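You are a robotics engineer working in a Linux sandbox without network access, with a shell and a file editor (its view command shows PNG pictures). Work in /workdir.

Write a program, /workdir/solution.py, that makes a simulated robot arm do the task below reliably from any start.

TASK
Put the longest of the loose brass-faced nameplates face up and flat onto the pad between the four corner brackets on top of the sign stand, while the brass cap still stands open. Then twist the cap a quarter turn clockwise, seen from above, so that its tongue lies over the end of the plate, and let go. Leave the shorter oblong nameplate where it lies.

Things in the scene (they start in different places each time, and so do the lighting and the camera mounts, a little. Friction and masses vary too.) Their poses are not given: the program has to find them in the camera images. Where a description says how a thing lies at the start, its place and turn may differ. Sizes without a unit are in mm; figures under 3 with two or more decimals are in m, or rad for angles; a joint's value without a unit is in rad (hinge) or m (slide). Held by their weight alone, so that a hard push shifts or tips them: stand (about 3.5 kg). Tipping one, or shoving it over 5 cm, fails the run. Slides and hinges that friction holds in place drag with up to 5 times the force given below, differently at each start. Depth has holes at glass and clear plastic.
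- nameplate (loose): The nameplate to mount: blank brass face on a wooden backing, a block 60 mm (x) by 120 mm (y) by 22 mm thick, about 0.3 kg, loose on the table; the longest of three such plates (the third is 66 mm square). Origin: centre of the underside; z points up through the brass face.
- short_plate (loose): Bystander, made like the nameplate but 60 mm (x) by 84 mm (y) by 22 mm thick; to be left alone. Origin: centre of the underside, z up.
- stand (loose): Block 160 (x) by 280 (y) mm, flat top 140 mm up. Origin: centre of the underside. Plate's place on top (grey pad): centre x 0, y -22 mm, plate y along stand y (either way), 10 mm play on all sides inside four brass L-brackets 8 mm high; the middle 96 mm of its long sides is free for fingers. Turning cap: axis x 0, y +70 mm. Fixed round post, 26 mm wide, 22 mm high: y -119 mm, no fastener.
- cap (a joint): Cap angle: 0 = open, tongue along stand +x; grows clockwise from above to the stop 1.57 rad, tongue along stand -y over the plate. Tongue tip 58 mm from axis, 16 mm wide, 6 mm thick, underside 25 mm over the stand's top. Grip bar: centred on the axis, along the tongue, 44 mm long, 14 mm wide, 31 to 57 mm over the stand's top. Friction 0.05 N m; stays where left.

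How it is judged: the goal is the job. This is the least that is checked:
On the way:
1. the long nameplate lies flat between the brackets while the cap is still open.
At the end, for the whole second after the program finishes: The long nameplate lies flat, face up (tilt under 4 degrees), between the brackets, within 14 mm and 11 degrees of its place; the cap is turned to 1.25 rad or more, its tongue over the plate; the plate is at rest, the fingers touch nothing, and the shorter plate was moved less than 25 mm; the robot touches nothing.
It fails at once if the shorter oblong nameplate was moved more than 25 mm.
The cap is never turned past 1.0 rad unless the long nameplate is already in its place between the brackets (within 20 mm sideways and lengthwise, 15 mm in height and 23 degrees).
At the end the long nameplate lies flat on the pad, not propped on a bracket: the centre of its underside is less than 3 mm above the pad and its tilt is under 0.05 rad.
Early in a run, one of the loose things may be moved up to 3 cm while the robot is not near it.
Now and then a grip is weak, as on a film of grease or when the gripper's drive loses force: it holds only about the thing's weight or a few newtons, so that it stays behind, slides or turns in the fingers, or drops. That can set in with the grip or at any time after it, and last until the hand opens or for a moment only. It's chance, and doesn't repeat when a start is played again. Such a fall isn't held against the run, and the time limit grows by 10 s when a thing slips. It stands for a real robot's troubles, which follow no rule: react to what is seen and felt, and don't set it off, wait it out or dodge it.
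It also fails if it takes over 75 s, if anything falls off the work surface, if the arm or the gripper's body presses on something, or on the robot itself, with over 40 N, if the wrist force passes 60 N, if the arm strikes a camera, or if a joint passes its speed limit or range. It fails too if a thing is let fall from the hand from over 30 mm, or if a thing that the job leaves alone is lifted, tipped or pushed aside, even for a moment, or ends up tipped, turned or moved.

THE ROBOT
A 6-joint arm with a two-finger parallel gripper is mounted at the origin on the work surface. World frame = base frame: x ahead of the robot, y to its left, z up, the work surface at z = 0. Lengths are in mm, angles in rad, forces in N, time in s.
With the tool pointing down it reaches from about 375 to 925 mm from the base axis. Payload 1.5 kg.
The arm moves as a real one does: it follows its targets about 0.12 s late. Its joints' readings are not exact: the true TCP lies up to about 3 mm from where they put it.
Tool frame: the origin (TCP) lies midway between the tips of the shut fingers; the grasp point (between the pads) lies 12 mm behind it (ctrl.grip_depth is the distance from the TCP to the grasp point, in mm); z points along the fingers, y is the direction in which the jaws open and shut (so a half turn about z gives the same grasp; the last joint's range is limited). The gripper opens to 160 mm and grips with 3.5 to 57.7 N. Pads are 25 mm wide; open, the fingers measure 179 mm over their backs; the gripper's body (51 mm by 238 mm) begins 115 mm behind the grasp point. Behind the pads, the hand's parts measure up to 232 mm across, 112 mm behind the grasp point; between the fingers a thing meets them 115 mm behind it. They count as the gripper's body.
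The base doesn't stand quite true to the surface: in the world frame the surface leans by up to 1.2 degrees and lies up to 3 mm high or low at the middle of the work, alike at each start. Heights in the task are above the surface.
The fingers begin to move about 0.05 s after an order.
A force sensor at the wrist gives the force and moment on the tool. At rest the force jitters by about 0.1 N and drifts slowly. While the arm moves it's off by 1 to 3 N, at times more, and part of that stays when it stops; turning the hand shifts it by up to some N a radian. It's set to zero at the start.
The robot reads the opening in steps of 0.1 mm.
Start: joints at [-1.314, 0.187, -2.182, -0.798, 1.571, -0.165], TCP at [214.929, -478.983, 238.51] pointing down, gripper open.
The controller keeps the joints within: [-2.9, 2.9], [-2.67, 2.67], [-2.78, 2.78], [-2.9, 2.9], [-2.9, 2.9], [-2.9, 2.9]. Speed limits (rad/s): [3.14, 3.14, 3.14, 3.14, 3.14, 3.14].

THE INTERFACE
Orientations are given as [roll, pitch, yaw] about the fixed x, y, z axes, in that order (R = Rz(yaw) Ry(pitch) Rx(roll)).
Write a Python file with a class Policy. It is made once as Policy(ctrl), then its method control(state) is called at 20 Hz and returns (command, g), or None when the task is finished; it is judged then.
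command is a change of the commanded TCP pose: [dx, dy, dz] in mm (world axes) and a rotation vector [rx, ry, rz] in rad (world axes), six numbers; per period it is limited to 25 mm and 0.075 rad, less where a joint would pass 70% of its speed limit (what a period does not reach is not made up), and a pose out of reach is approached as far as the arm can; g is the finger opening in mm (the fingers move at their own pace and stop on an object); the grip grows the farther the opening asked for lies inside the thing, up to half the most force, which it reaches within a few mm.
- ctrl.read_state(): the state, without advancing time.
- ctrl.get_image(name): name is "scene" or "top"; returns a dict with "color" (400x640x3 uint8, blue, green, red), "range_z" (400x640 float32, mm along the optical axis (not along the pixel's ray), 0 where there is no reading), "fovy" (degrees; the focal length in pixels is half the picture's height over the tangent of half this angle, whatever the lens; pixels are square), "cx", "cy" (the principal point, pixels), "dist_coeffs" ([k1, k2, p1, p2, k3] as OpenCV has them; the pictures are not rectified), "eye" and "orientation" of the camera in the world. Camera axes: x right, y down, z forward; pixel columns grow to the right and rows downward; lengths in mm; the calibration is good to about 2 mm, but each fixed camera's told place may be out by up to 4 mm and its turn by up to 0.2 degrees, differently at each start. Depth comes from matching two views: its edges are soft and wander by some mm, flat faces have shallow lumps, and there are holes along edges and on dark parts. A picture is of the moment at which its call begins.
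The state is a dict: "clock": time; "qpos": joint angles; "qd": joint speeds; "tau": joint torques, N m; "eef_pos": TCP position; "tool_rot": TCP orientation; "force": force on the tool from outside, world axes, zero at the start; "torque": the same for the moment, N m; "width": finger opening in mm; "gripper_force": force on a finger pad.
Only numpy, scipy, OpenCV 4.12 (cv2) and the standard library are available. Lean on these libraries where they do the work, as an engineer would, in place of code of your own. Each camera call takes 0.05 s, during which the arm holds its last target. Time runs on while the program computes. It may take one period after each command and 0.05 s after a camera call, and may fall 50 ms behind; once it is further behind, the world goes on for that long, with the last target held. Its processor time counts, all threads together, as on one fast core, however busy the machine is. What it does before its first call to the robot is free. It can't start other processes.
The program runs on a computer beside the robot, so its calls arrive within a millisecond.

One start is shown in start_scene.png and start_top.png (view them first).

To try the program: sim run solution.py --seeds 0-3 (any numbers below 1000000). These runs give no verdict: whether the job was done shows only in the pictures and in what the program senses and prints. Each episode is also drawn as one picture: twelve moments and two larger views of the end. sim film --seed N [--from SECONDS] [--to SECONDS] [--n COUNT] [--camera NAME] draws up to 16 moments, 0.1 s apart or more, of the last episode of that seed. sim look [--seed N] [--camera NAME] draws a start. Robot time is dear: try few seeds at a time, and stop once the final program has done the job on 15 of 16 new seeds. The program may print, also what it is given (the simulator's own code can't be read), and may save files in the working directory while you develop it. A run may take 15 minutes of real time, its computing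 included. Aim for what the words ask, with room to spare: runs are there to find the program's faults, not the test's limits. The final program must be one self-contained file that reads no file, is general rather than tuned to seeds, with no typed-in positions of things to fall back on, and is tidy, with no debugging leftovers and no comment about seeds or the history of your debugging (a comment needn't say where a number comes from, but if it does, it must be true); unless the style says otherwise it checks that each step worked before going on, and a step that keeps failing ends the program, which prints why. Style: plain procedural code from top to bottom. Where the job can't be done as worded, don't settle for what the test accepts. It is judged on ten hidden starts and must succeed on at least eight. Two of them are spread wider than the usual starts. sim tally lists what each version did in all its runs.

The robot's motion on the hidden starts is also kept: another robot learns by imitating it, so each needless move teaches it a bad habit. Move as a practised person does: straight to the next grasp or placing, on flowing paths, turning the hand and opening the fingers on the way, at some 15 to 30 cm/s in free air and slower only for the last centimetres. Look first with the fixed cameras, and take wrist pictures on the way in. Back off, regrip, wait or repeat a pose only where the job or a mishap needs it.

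View /workdir/start_scene.png

View /workdir/start_top.png

```bash
cd /workdir; ls -la; sim --help; sim run --help; python3 -c "import cv2,scipy,numpy;print(cv2.__version__,scipy.__version__,numpy.__version__)"; nproc
```

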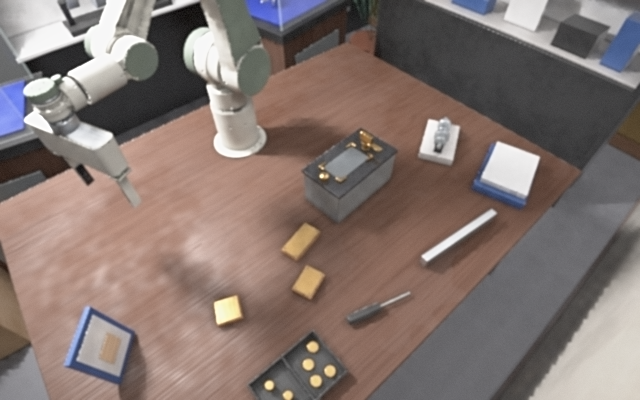

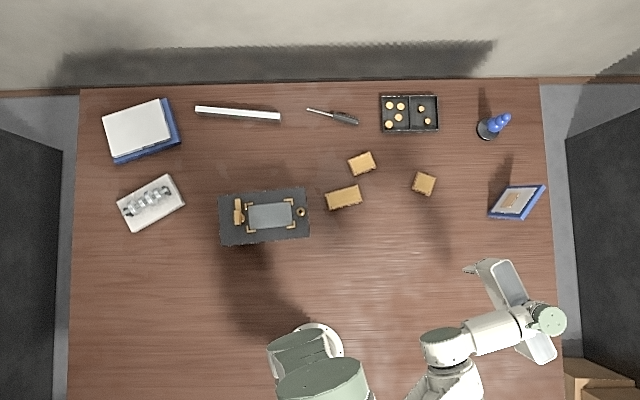

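```text
total 700
drwxr-xr-x  3 agent agent   4096 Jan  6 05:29 .
drwxr-xr-x 23 root  root    4096 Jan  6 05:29 ..
drwxr-xr-x  2 agent agent   4096 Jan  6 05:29 pics
-rw-r--r--  1 agent agent 342348 Jan  1  1970 start_scene.png
-rw-r--r--  1 agent agent 357244 Jan  1  1970 start_top.png
usage: sim [-h] {run,look,film,tally} ...

positional arguments:
  {run,look,film,tally}

options:
  -h, --help            show this help message and exit
usage: sim run [-h] [--seeds SEEDS] [--film] program

positional arguments:
  program

options:
  -h, --help     show this help message and exit
  --seeds SEEDS
  --film
4.12.0 1.16.1 2.3.5
4
```

```bash
cd /workdir; sim look --help; sim film --help; for s in 1 2 3 4 5 6; do sim look --seed $s; done; ls pics; sim tally
```

```text
usage: sim look [-h] [--seed SEED] [--camera CAMERA]

options:
  -h, --help       show this help message and exit
  --seed SEED
  --camera CAMERA
usage: sim film [-h] [--seed SEED] [--from START] [--to STOP] [--n N]
                [--camera CAMERA]

options:
  -h, --help       show this help message and exit
  --seed SEED
  --from START
  --to STOP
  --n N
  --camera CAMERA
picture: /workdir/pics/look_1.png
picture: /workdir/pics/look_2.png
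picture: /workdir/pics/look_3.png
picture: /workdir/pics/look_4.png
picture: /workdir/pics/look_5.png
picture: /workdir/pics/look_6.png
look_1.png
look_2.png
look_3.png
look_4.png
look_5.png
look_6.png
no runs yet
```

```bash
cd /workdir; python3 -c "
import cv2,numpy as np
ims=[cv2.imread(f'pics/look_{i}.png') for i in range(1,7)]
print(ims[0].shape)
cv2.imwrite('pics/m.png',np.vstack([np.hstack(ims[i:i+2]) for i in (0,2,4)]))
"
cat > cap.py <<'E'
import numpy as np, pickle, time
class Policy:
    def __init__(s,ctrl): s.c=ctrl
    def control(s,st):
        d={'st':st}
        for n in ('top','scene'):
            d[n]=[s.c.get_image(n) for _ in range(3)]
        print(st); print({k:v for k,v in d['top'][0].items() if k not in('color','range_z')});print({k:v for k,v in d['scene'][0].items() if k not in('color','range_z')})
        print([a for a in dir(s.c) if a[0]!='_'], s.c.grip_depth)
        pickle.dump(d,open('data_%d.pkl'%(time.time()*1000%1e9),'wb'))
        return None
E
sim run cap.py --seeds 0-1; ls
```

View /workdir/pics/m.png

```text
(400, 640, 3)
seed 0: ran (1.6 s)
  peaks (forces smoothed over 0.04 s; joint_speed as a share of its limit): {'wrist_N': 0.14, 'joint_speed': 0.0}
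  printed:
    {'clock': 0.0, 'qpos': array([-1.3142079 ,  0.18706477, -2.18973728, -0.7918711 ,  1.57085988,
           -0.1652041 ]), 'qd': array([ 8.75358271e-05,  1.42492932e-04, -1.59659690e-03,  6.88587996e-04,
           -1.50071671e-03, -1.27901624e-04]), 'tau': array([-1.08798306e-01, -3.43461973e+01,  1.98067741e+01, -5.00866390e+00,
           -1.59350813e-02,  1.52136371e-03]), 'eef_pos': array([ 213.45010795, -473.29791241,  233.68699266]), 'tool_rot': array([-3.13920533,  0.01393171, -1.14898761]), 'force': array([0., 0., 0.]), 'torque': array([-7.85358480e-05, -1.10502447e-03,  6.68440795e-04]), 'gripper_force': 0.0, 'width': 160.00799999999998}
    {'fovy': 58.0217439908263, 'cx': 318.20591808228505, 'cy': 203.0581414924342, 'dist_coeffs': array([-0.02760272,  0.        ,  0.        ,  0.        ,  0.        ]), 'eye': array([ 390.89038636,  -48.7192942 , 1251.32289187]), 'orientation': array([-3.03514361,  0.00360942, -1.57671761])}
    {'fovy': 58.64156886156282, 'cx': 319.59139705179484, 'cy': 200.37270754370132, 'dist_coeffs': array([-0.04859434,  0.        ,  0.        ,  0.        ,  0.        ]), 'eye': array([ 987.86732556, -457.24810193,  947.44700277]), 'orientation': array([-2.48312956, -0.00309287,  0.85580406])}
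    ['MotionError', 'get_image', 'grip_depth', 'read_state'] 11.5
seed 1: ran (1.6 s)
  peaks (forces smoothed over 0.04 s; joint_speed as a share of its limit): {'wrist_N': 0.14, 'joint_speed': 0.0}
  printed:
    {'clock': 0.0, 'qpos': array([-1.31420558,  0.18706689, -2.18974051, -0.7918734 ,  1.57086053,
           -0.16519797]), 'qd': array([-0.00059056,  0.00062051, -0.00145197,  0.00105589,  0.00038623,
            0.00072771]), 'tau': array([-1.07964876e-01, -3.43512370e+01,  1.98086762e+01, -5.00809315e+00,
           -1.16881073e-02,  3.56303935e-03]), 'eef_pos': array([ 213.45105952, -473.29615166,  233.68496971]), 'tool_rot': array([-3.13920427,  0.01393463, -1.14899142]), 'force': array([0., 0., 0.]), 'torque': array([0.01280786, 0.00853808, 0.00482614]), 'gripper_force': 0.0, 'width': 160.00799999999998}
    {'fovy': 58.0217439908263, 'cx': 318.20591808228505, 'cy': 203.0581414924342, 'dist_coeffs': array([-0.02760272,  0.        ,  0.        ,  0.        ,  0.        ]), 'eye': array([ 375.96073503,  -39.03279316, 1274.0943957 ]), 'orientation': array([-3.02607025,  0.00752589, -1.59094692])}
    {'fovy': 58.64156886156282, 'cx': 319.59139705179484, 'cy': 200.37270754370132, 'dist_coeffs': array([-0.04859434,  0.        ,  0.        ,  0.        ,  0.        ]), 'eye': array([ 989.63014045, -479.03523076,  910.85313474]), 'orientation': array([-2.44615411, -0.00743926,  0.8275532 ])}
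    ['MotionError', 'get_image', 'grip_depth', 'read_state'] 11.5
2 run
cap.py
data_213397670.pkl
data_213398195.pkl
pics
start_scene.png
start_top.png
```

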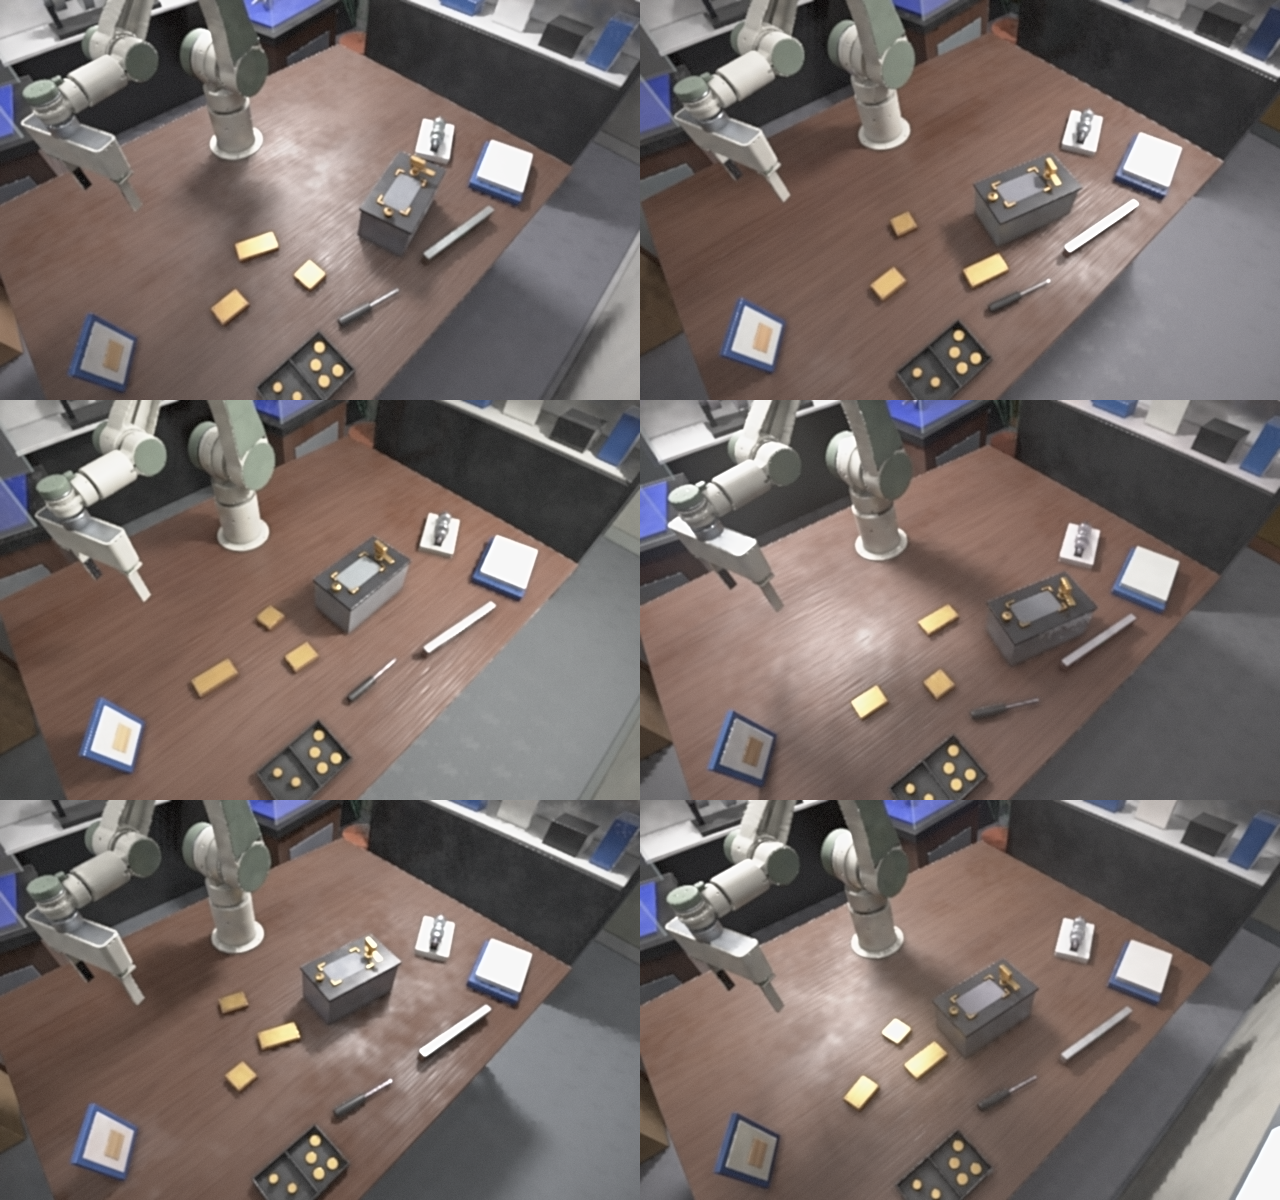

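```bash
cd /workdir; mkdir -p data; mv data_213397670.pkl data/s0.pkl; mv data_213398195.pkl data/s1.pkl
cat > viz.py <<'E'
import pickle,cv2,numpy as np,sys
from scipy.spatial.transform import Rotation as Ro
def cloud(im):
    h,w=im['range_z'].shape; f=h/2/np.tan(np.radians(im['fovy'])/2)
    K=np.array([[f,0,im['cx']],[0,f,im['cy']],[0,0,1]])
    uv=np.stack(np.meshgrid(np.arange(w),np.arange(h)),-1).reshape(-1,1,2).astype(np.float32)
    n=cv2.undistortPoints(uv,K,im['dist_coeffs']).reshape(h,w,2)
    z=im['range_z']
    P=np.dstack([n*z[...,None],z])@Ro.from_euler('xyz',im['orientation']).as_matrix().T+im['eye']
    P[z==0]=np.nan
    return P
if __name__=='__main__':
  d=pickle.load(open(sys.argv[1],'rb'))
  rows=[]
  for n in('top','scene'):
    im=d[n][0];P=cloud(im)
    z=P[...,2]
    a=cv2.applyColorMap(np.clip((np.nan_to_num(z,nan=-99)+15)*5,0,255).astype(np.uint8),cv2.COLORMAP_TURBO)
    b=cv2.applyColorMap(np.clip((np.nan_to_num(z,nan=-99)-120)*3,0,255).astype(np.uint8),cv2.COLORMAP_TURBO)
    a[z>100]=b[z>100];a[np.isnan(z)]=0
    sl=(slice(90,290),slice(140,480)) if n=='top' else (slice(120,340),slice(170,510))
    rows.append(np.hstack([cv2.resize(x[sl],None,fx=3,fy=3,interpolation=cv2.INTER_NEAREST) for x in(im['color'],a)]))
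    dz=d[n][1]['range_z']-im['range_z'];print(np.median(np.abs(dz[sl])))
  cv2.imwrite('pics/v.png',np.vstack(rows))
E
python3 viz.py data/s0.pkl
```

View /workdir/pics/v.png

```text
2.5941162
2.2496948
```

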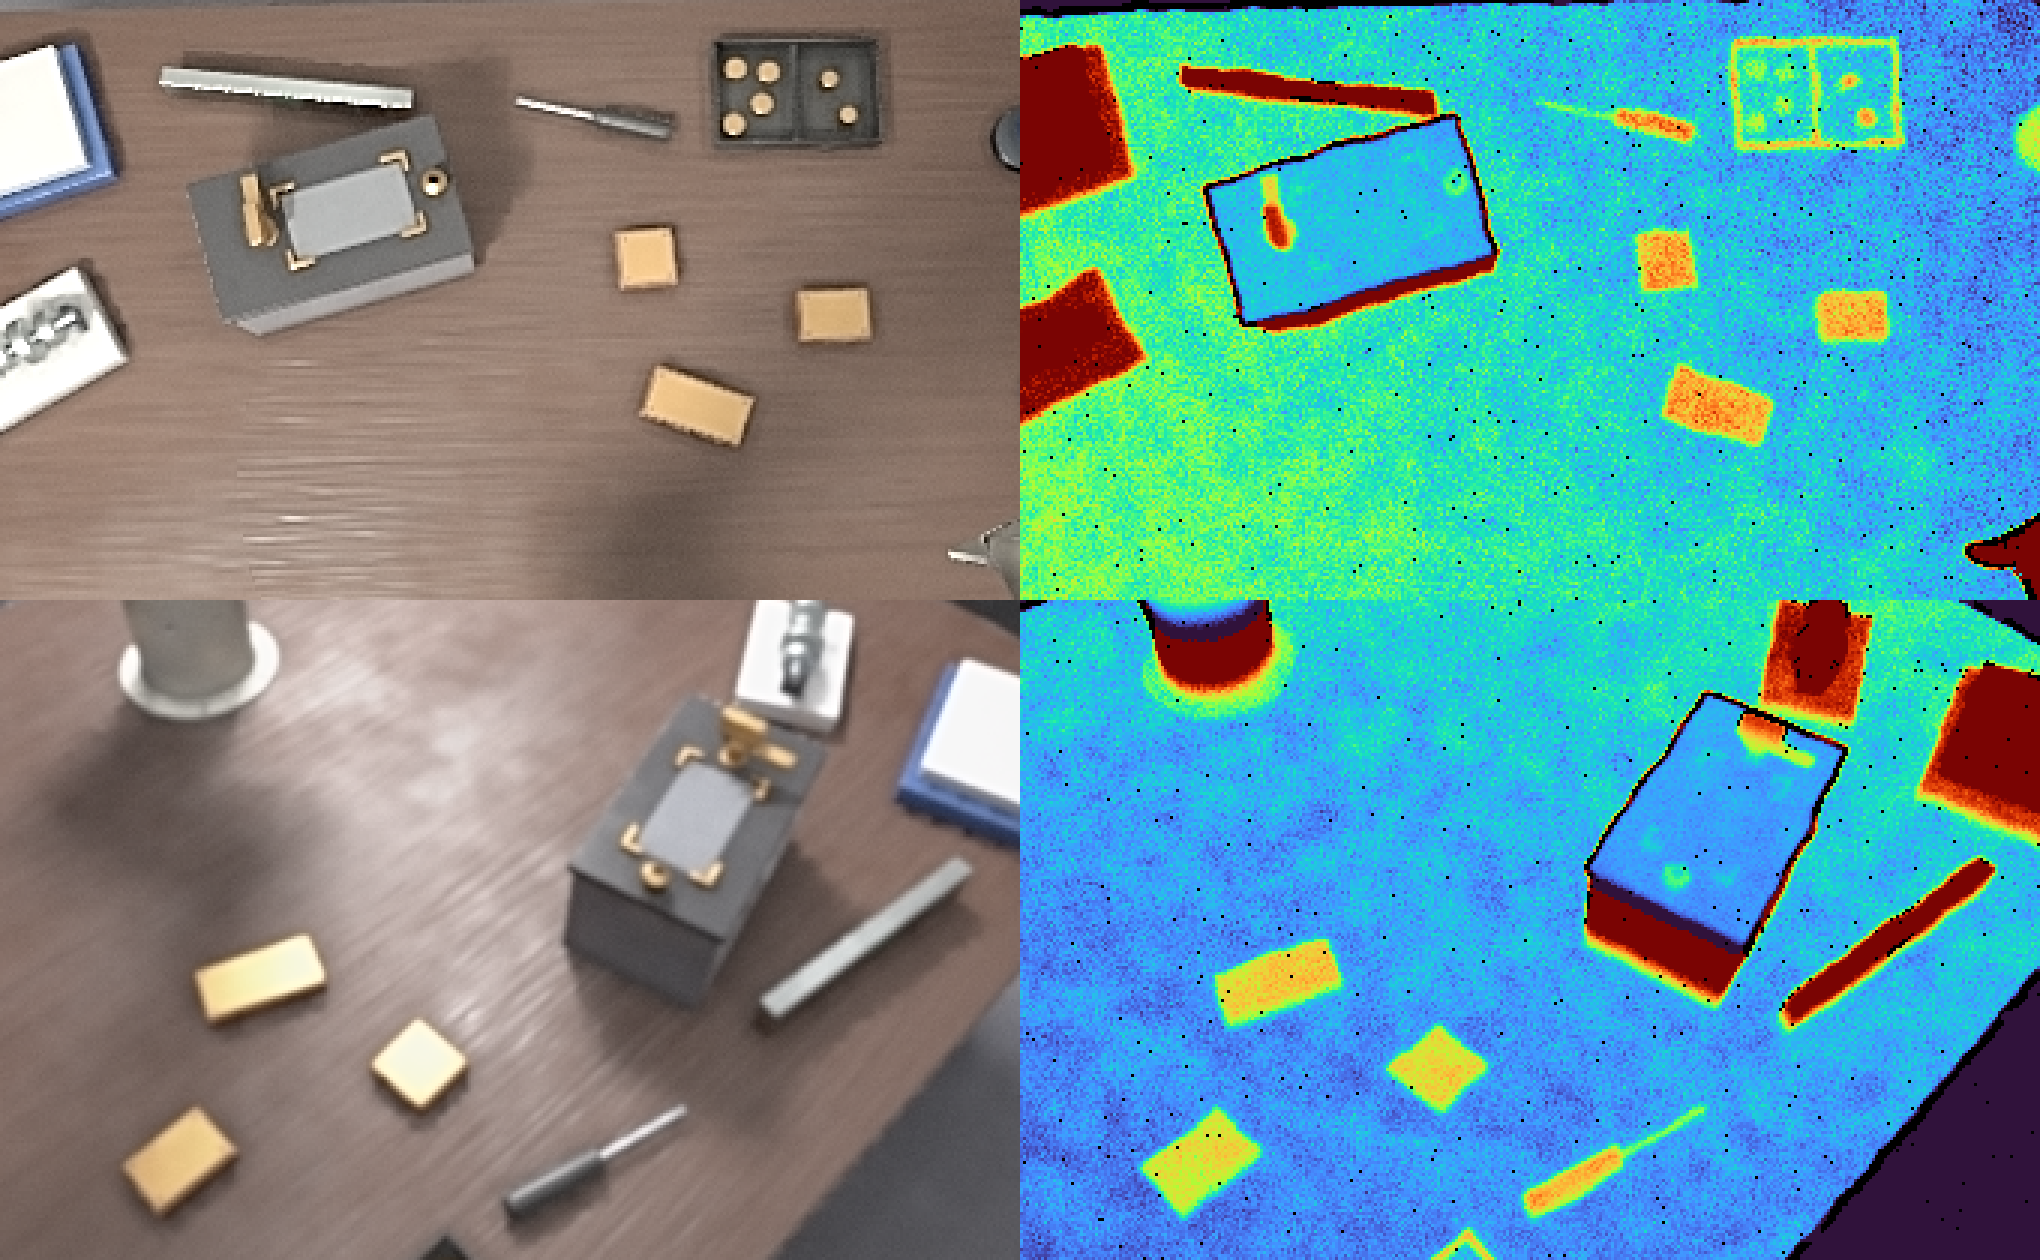

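```bash
cd /workdir; for s in $(seq 10 39); do sim look --seed $s --camera top >/dev/null; done; ls pics | head -50; python3 -c "
import cv2,numpy as np,glob
fs=[glob.glob(f'pics/look_{i}*.png')[0] for i in range(10,40)]
ims=[cv2.imread(f)[80:300,140:500] for f in fs]
cv2.imwrite('pics/m.png',np.vstack([np.hstack(ims[i:i+5]) for i in range(0,30,5)]))
"
sed -i 's/range(3)/range(1)/; /print(/d' cap.py; sim run cap.py --seeds 10-19 | grep seed; i=10; for f in data_*.pkl; do mv $f data/s$i.pkl; i=$((i+1)); done
```

View /workdir/pics/m.png

```text
look_1.png
look_10.png
look_11.png
look_12.png
look_13.png
look_14.png
look_15.png
look_16.png
look_17.png
look_18.png
look_19.png
look_2.png
look_20.png
look_21.png
look_22.png
look_23.png
look_24.png
look_25.png
look_26.png
look_27.png
look_28.png
look_29.png
look_3.png
look_30.png
look_31.png
look_32.png
look_33.png
look_34.png
look_35.png
look_36.png
look_4.png
look_5.png
look_6.png
look_7.png
look_8.png
look_9.png
m.png
v.png
seed 10: ran (1.4 s)
seed 11: ran (1.4 s)
seed 12: ran (1.4 s)
seed 13: ran (1.4 s)
seed 14: ran (1.4 s)
seed 15: ran (1.4 s)
seed 16: ran (1.4 s)
seed 17: ran (1.4 s)
seed 18: ran (1.4 s)
seed 19: ran (1.4 s)
Traceback (most recent call last):
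  File "<string>", line 3, in <module>
    fs=[glob.glob(f'pics/look_{i}*.png')[0] for i in range(10,40)]
        ~~~~~~~~~~~~~~~~~~~~~~~~~~~~~~~~^^^
IndexError: list index out of range
```

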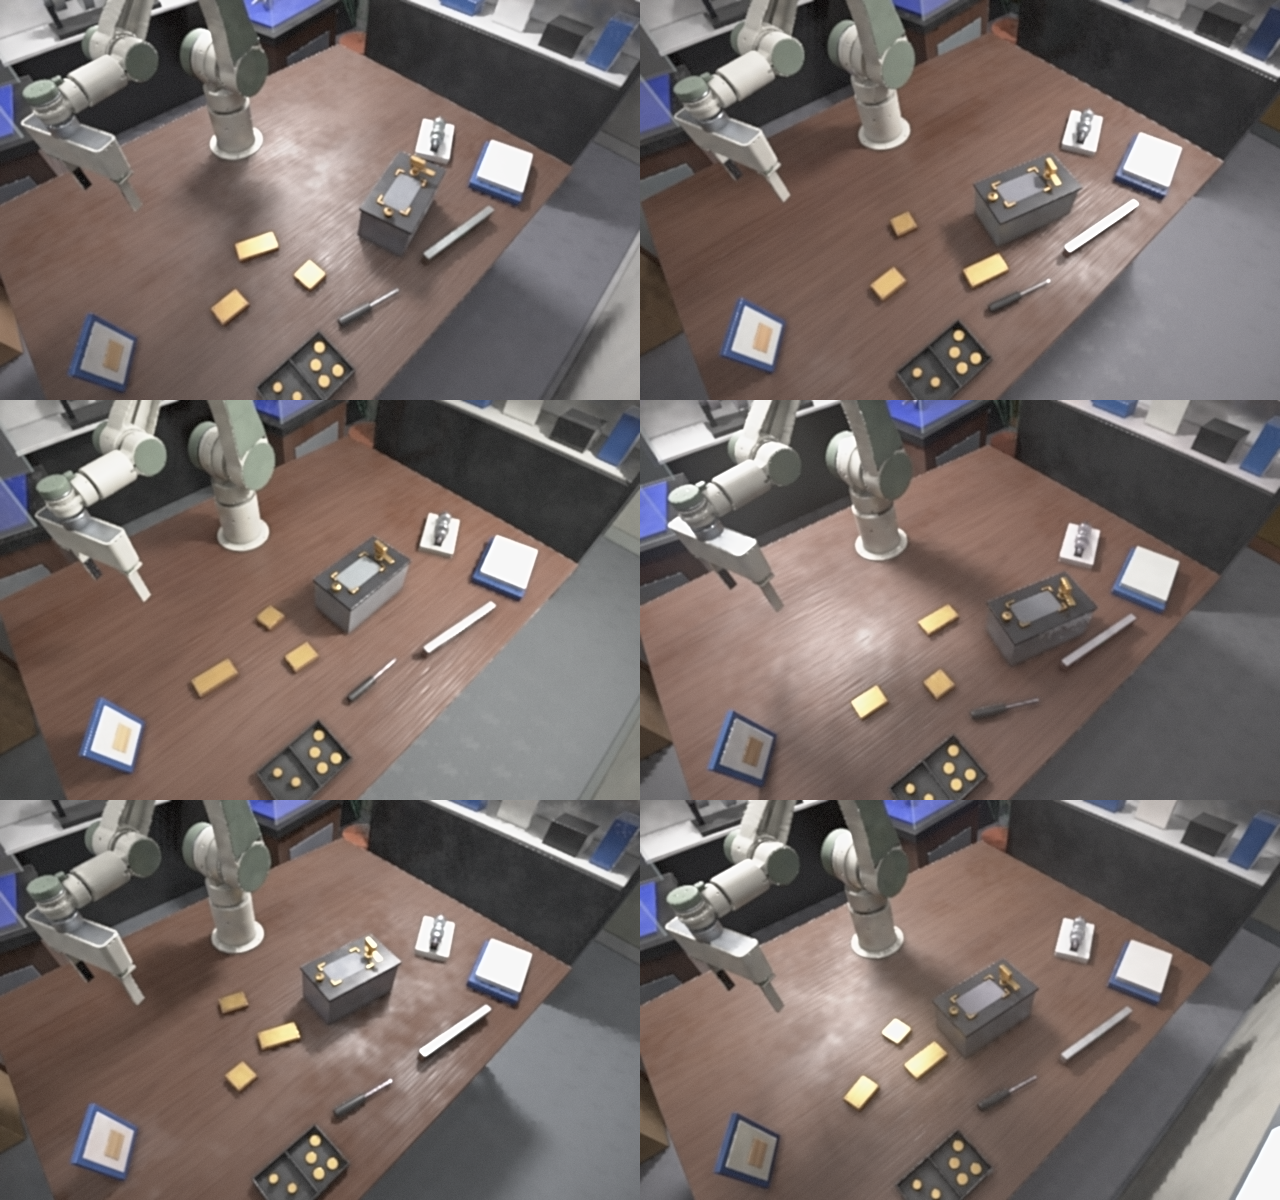

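```bash
cd /workdir; python3 -c "
import cv2,numpy as np,glob
ims=[cv2.imread(f'pics/look_{i}.png')[80:300,140:500] for i in range(7,37)]
cv2.imwrite('pics/m.png',np.vstack([np.hstack(ims[i:i+5]) for i in range(0,30,5)]))
"; ls data
```

View /workdir/pics/m.png

```text
s0.pkl
s1.pkl
s10.pkl
s11.pkl
s12.pkl
s13.pkl
s14.pkl
s15.pkl
s16.pkl
s17.pkl
s18.pkl
s19.pkl
```

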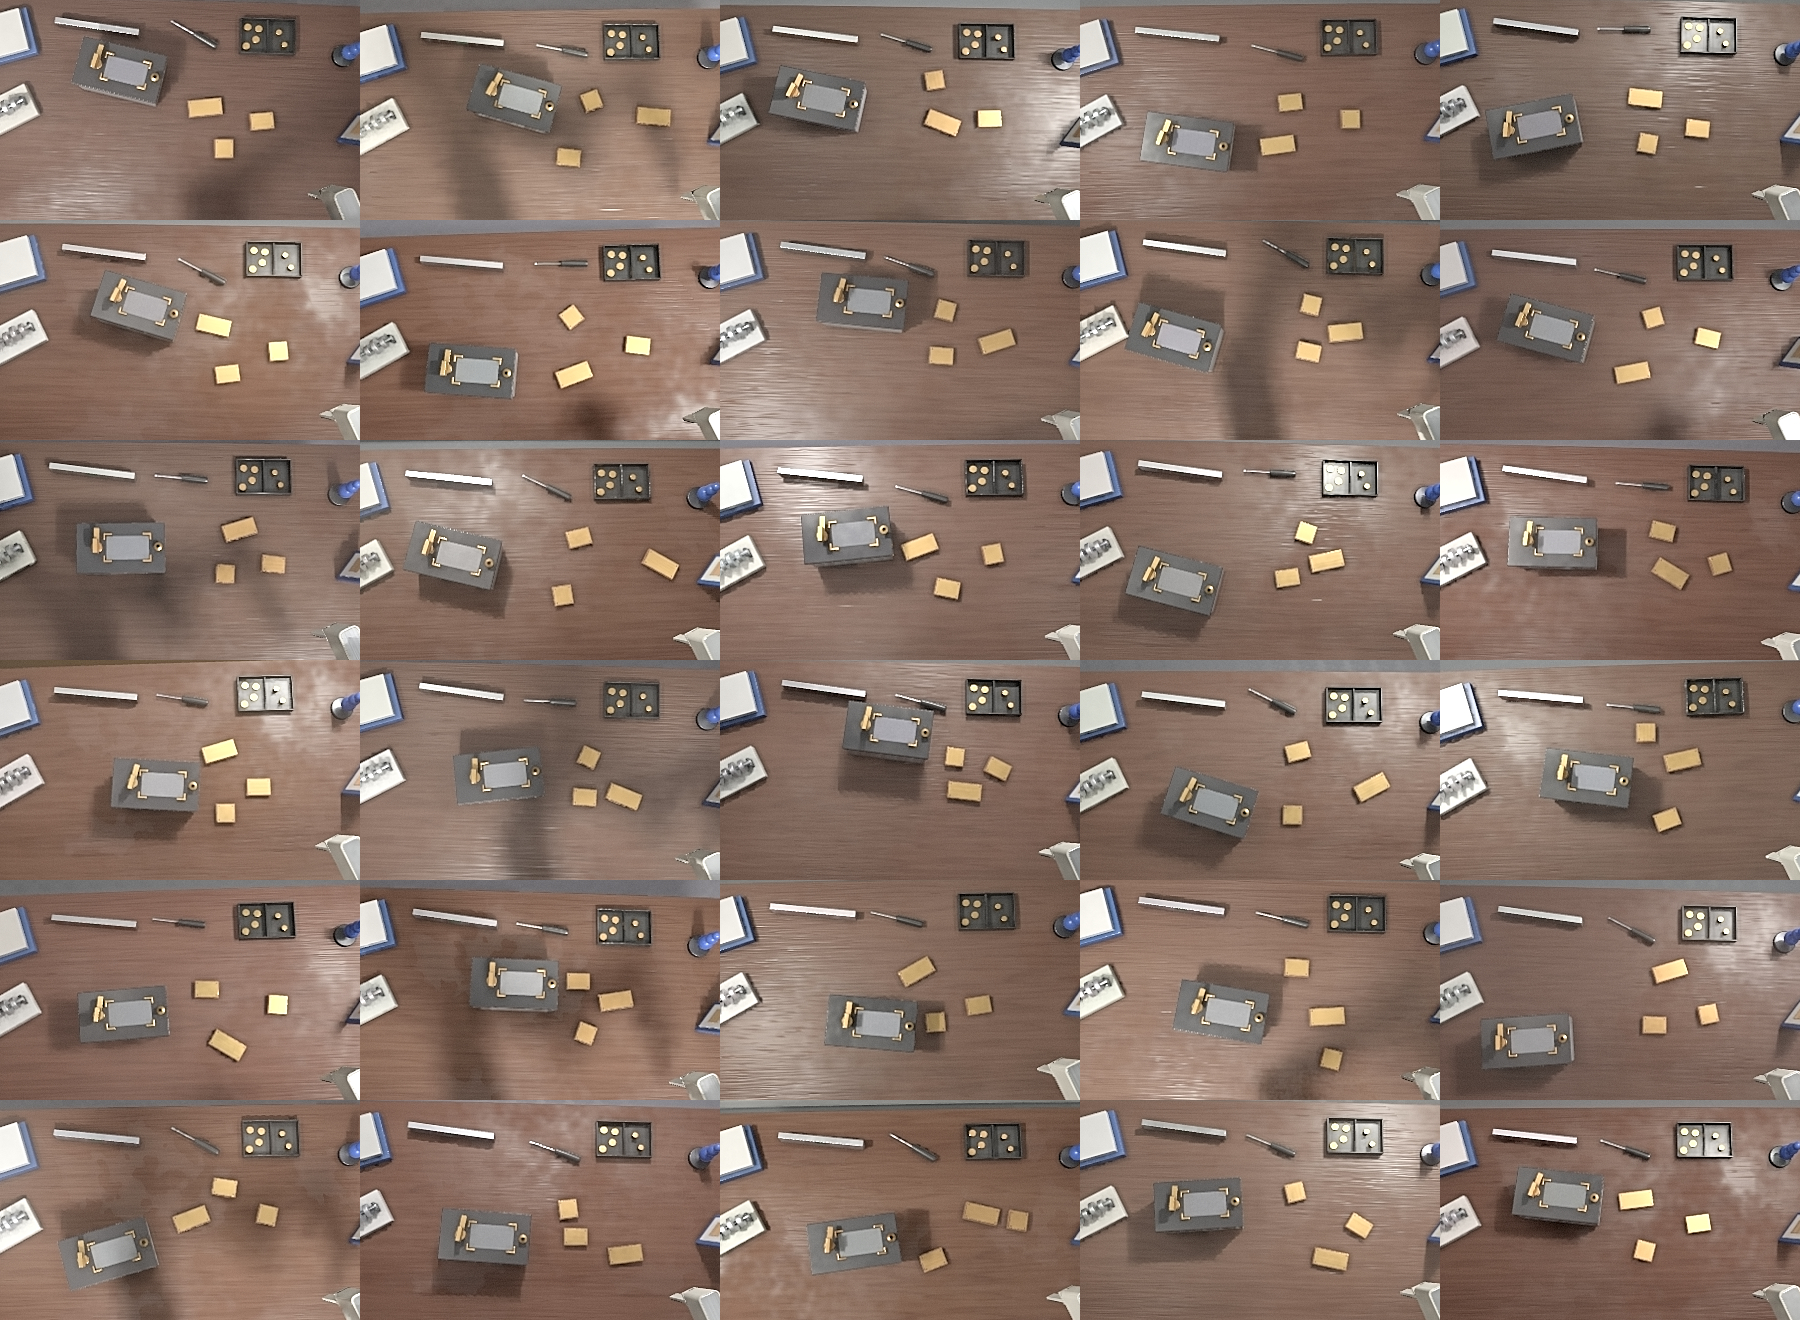

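```bash
cd /workdir; cat > a1.py <<'E'
from viz import *
import glob
np.set_printoptions(precision=2,suppress=True,linewidth=200)
def proj(im,P):
    f=200/np.tan(np.radians(im['fovy'])/2)
    c=(P-im['eye'])@Ro.from_euler('xyz',im['orientation']).as_matrix()
    n=c[...,:2]/c[...,2:];r=(n**2).sum(-1,keepdims=True)
    return (n*(1+im['dist_coeffs'][0]*r)*f+[im['cx'],im['cy']]).astype(np.float32)
tiles=[]
for fn in sorted(glob.glob('data/s*.pkl')):
    d=pickle.load(open(fn,'rb'));row=[]
    for n in('top','scene'):
        im=d[n][0];P=cloud(im)
        Q=P[::3,::3].reshape(-1,3);Q=Q[(Q[:,0]>300)&(Q[:,0]<800)&(abs(Q[:,1])<450)&(abs(Q[:,2])<20)]
        A=np.c_[Q[:,0]-550,Q[:,1],np.ones(len(Q))];k=np.ones(len(Q),bool)
        for t in(10,6,5,5):
            c=np.linalg.lstsq(A[k],Q[k,2],rcond=None)[0];k=abs(A@c-Q[:,2])<t
        H=P[...,2]-(c[0]*(P[...,0]-550)+c[1]*P[...,1]+c[2])
        out=[]
        for lo,hi,sz in((133,150,(160,280)),(15,30,(60,120))):
            N,L,S,_=cv2.connectedComponentsWithStats(cv2.morphologyEx(((H>lo)&(H<hi)).astype(np.uint8),cv2.MORPH_OPEN,np.ones((3,3))))
            best=None
            for i in range(1,N):
                if S[i,4]<100: continue
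                r=cv2.minAreaRect(P[L==i][:,:2].astype(np.float32));e=np.abs(np.sort(r[1])-sz).sum()
                if best is None or e<best[0]:best=(e,r,np.median(H[L==i]))
            r=best[1];a=r[2]+(90 if r[1][0]>r[1][1] else 0);a=(a+90)%180-90
            out+=[*r[0],*np.sort(r[1]),a,best[2]]
            g=np.stack(np.meshgrid(np.arange(-150,150,.6) if hi>100 else np.arange(-75,75,.6),np.arange(-90,90,.6)),-1)
            t=np.radians(a);xy=r[0]+g[...,1:]*[np.cos(t),np.sin(t)]+g[...,:1]*[-np.sin(t),np.cos(t)]
            z=c[0]*(xy[...,0]-550)+c[1]*xy[...,1]+c[2]+(140 if hi>100 else 22)
            row.append(cv2.remap(im['color'],proj(im,np.dstack([xy,z])),None,cv2.INTER_CUBIC))
        print(fn[5:8],n[:3],c*[1000,1000,1],np.array(out))
    tiles.append(np.hstack(row))
cv2.imwrite('pics/v.png',np.vstack(tiles[:5]))
E
python3 a1.py
```

View /workdir/pics/v.png

```text
s0. top [-5.48  9.85  0.94] [ 644.24  185.5   158.22  274.27   15.34  139.65  439.67 -218.5    61.84  118.46  -22.28   20.91]
s0. sce [-1.89  6.98 -3.49] [ 649.38  179.09  159.26  279.22   16.01  140.45  443.75 -226.95   63.55  117.31  -20.     21.75]
s1. top [-4.57  7.05 -2.8 ] [ 519.6   248.41  157.11  279.64  -16.48  140.53  655.35 -133.09   58.18  117.79   16.97   21.7 ]
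s1. sce [-4.94  6.63  4.06] [ 516.37  246.55  161.32  280.96  -16.95  140.93  649.59 -132.     60.19  122.49   16.29   21.53]
s10 top [-7.57  5.04 -1.72] [ 592.06   54.64  154.82  276.79  -16.8   140.28  540.17 -429.27   53.84  118.65   -1.73   21.94]
s10 sce [-5.45  4.43 -1.47] [ 595.08   53.97  162.68  279.79  -16.17  139.94  544.54 -429.16   59.84  117.26   -4.58   20.72]
s11 top [-1.88  7.99 -1.71] [ 588.02  215.47  155.3   276.6   -11.16  140.34  524.47 -197.25   57.34  113.92  -19.31   22.13]
s11 sce [-1.55  2.64 -4.32] [ 593.26  212.94  159.1   281.48  -11.55  140.81  528.3  -201.9    62.3   117.61  -20.19   20.84]
s12 top [-1.88  4.14 -2.29] [449.72 193.84 153.95 277.73  -8.58 140.88 437.78 -99.47  57.03 113.51   5.1   21.83]
s12 sce [-0.86  3.5   0.06] [ 451.53  190.31  160.51  282.54   -7.12  140.31  437.23 -101.64   61.23  120.25    6.45   21.42]
s13 top [-4.42  8.55  1.12] [ 655.71  146.37  155.78  276.17  -12.12  139.64  553.98 -140.92   55.41  115.2     8.03   21.45]
s13 sce [-1.37  6.22 -1.44] [ 659.07  150.92  162.34  283.23  -12.21  140.54  556.96 -136.98   62.55  123.36    6.65   21.11]
s14 top [-3.92  4.57 -0.19] [ 472.23  227.29  155.66  275.72   12.56  140.46  585.73 -135.46   59.61  119.27   -2.5    21.61]
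s14 sce [-2.2   7.72 -3.09] [ 472.27  228.52  160.66  290.98   12.4   140.96  588.19 -133.31   59.92  118.33   -7.51   21.49]
s15 top [-5.82  3.31 -1.34] [ 437.41  192.11  155.53  278.38   -5.6   140.04  419.51 -146.2    59.64  119.69   18.91   21.72]
s15 sce [-3.09  6.54 -4.36] [ 442.45  198.22  161.05  284.34   -4.34  141.11  424.82 -138.5    57.88  121.97   17.6    21.73]
s16 top [-5.42  7.24 -1.4 ] [ 628.34  101.18  158.31  274.99   -4.64  140.17  518.85 -357.42   58.2   116.17   19.39   21.5 ]
s16 sce [-2.21  4.56 -2.19] [ 638.1    96.95  158.95  285.78   -3.49  140.14  526.29 -364.37   61.38  117.28   19.74   21.3 ]
s17 top [-4.42  6.92  6.31] [ 617.07  110.53  156.06  274.19  -15.32  139.43  571.72 -141.9    55.44  116.2   -13.13   20.96]
s17 sce [-2.45  8.   -0.44] [ 621.59  106.56  163.51  279.76  -15.9   139.88  576.76 -144.16   61.38  118.37  -13.5    21.13]
s18 top [-4.55  6.49 -3.25] [567.23 188.43 157.36 278.5  -15.39 140.28 426.89 -93.13  58.54 113.53   9.88  21.59]
s18 sce [-5.37  5.1  -0.81] [562.07 188.31 163.05 281.38 -15.22 140.09 422.67 -95.03  59.9  120.08  11.55  21.26]
s19 top [-3.19  7.44 -4.37] [ 500.66  253.94  156.48  281.09  -14.28  140.54  543.49 -323.5    55.6   115.69    5.82   21.3 ]
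s19 sce [-1.45  5.25 -4.78] [ 506.48  253.3   163.57  281.31  -14.1   141.03  545.17 -323.25   62.85  116.97    5.96   21.57]
```

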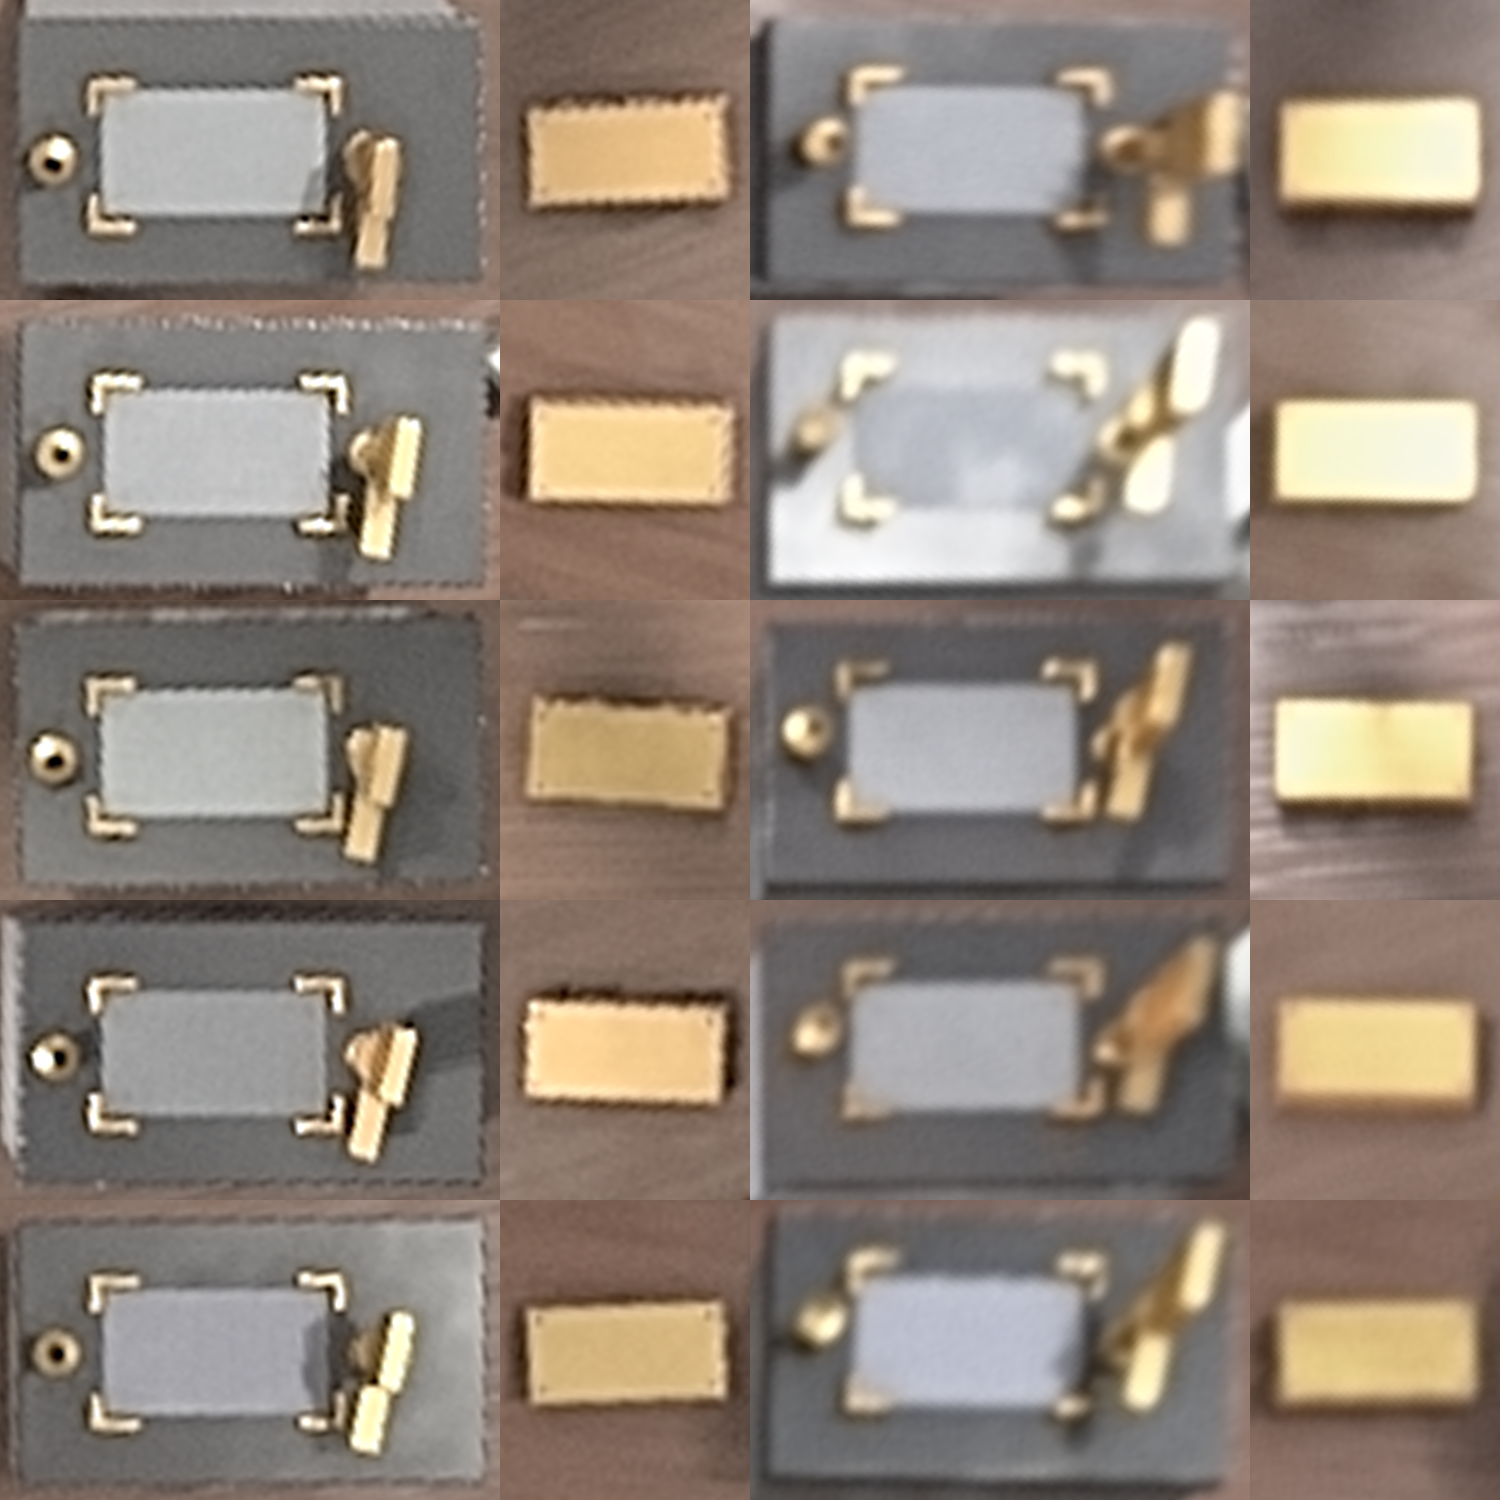

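```bash
cd /workdir; cat > a2.py <<'E'
import cv2,numpy as np
fs=[f'pics/look_{i}.png' for i in (1,2,4,5,6,9,12,18,19,20,31,33)]
out=[]
for i,f in enumerate(fs):
    im=cv2.imread(f); im=im[130:340,190:480] if i<5 else im[90:300,170:460]
    b,g,r=cv2.split(im.astype(np.float32))
    y=(g-b)/(g+20)
    m=((y>0.25)&(g>0.68*r))|((g>243)&(g-b>8))
    out.append(np.hstack([im,cv2.applyColorMap(np.clip(y*500,0,255).astype(np.uint8),cv2.COLORMAP_TURBO),np.dstack([m*255]*3).astype(np.uint8)]))
cv2.imwrite('pics/v.png',np.vstack([np.hstack(out[i:i+2]) for i in range(0,12,2)]))
im=cv2.imread('pics/look_6.png');print(im[228:234,256]); print(im[255:280,284])
E
python3 a2.py
```

View /workdir/pics/v.png

```text
[[247 247 247]
 [247 247 247]
 [247 247 247]
 [247 247 247]
 [247 247 247]
 [247 247 247]]
[[194 245 248]
 [194 245 248]
 [194 244 247]
 [194 245 248]
 [193 245 248]
 [192 245 248]
 [191 244 248]
 [190 243 247]
 [188 243 248]
 [187 243 248]
 [185 243 249]
 [184 242 250]
 [184 242 252]
 [184 242 255]
 [182 237 254]
 [165 215 236]
 [124 169 191]
 [ 82 119 143]
 [ 57  88 111]
 [ 44  69  91]
 [ 49  69  90]
 [ 60  77  96]
 [ 65  80  98]
 [ 72  85 103]
 [ 74  86 104]]
```

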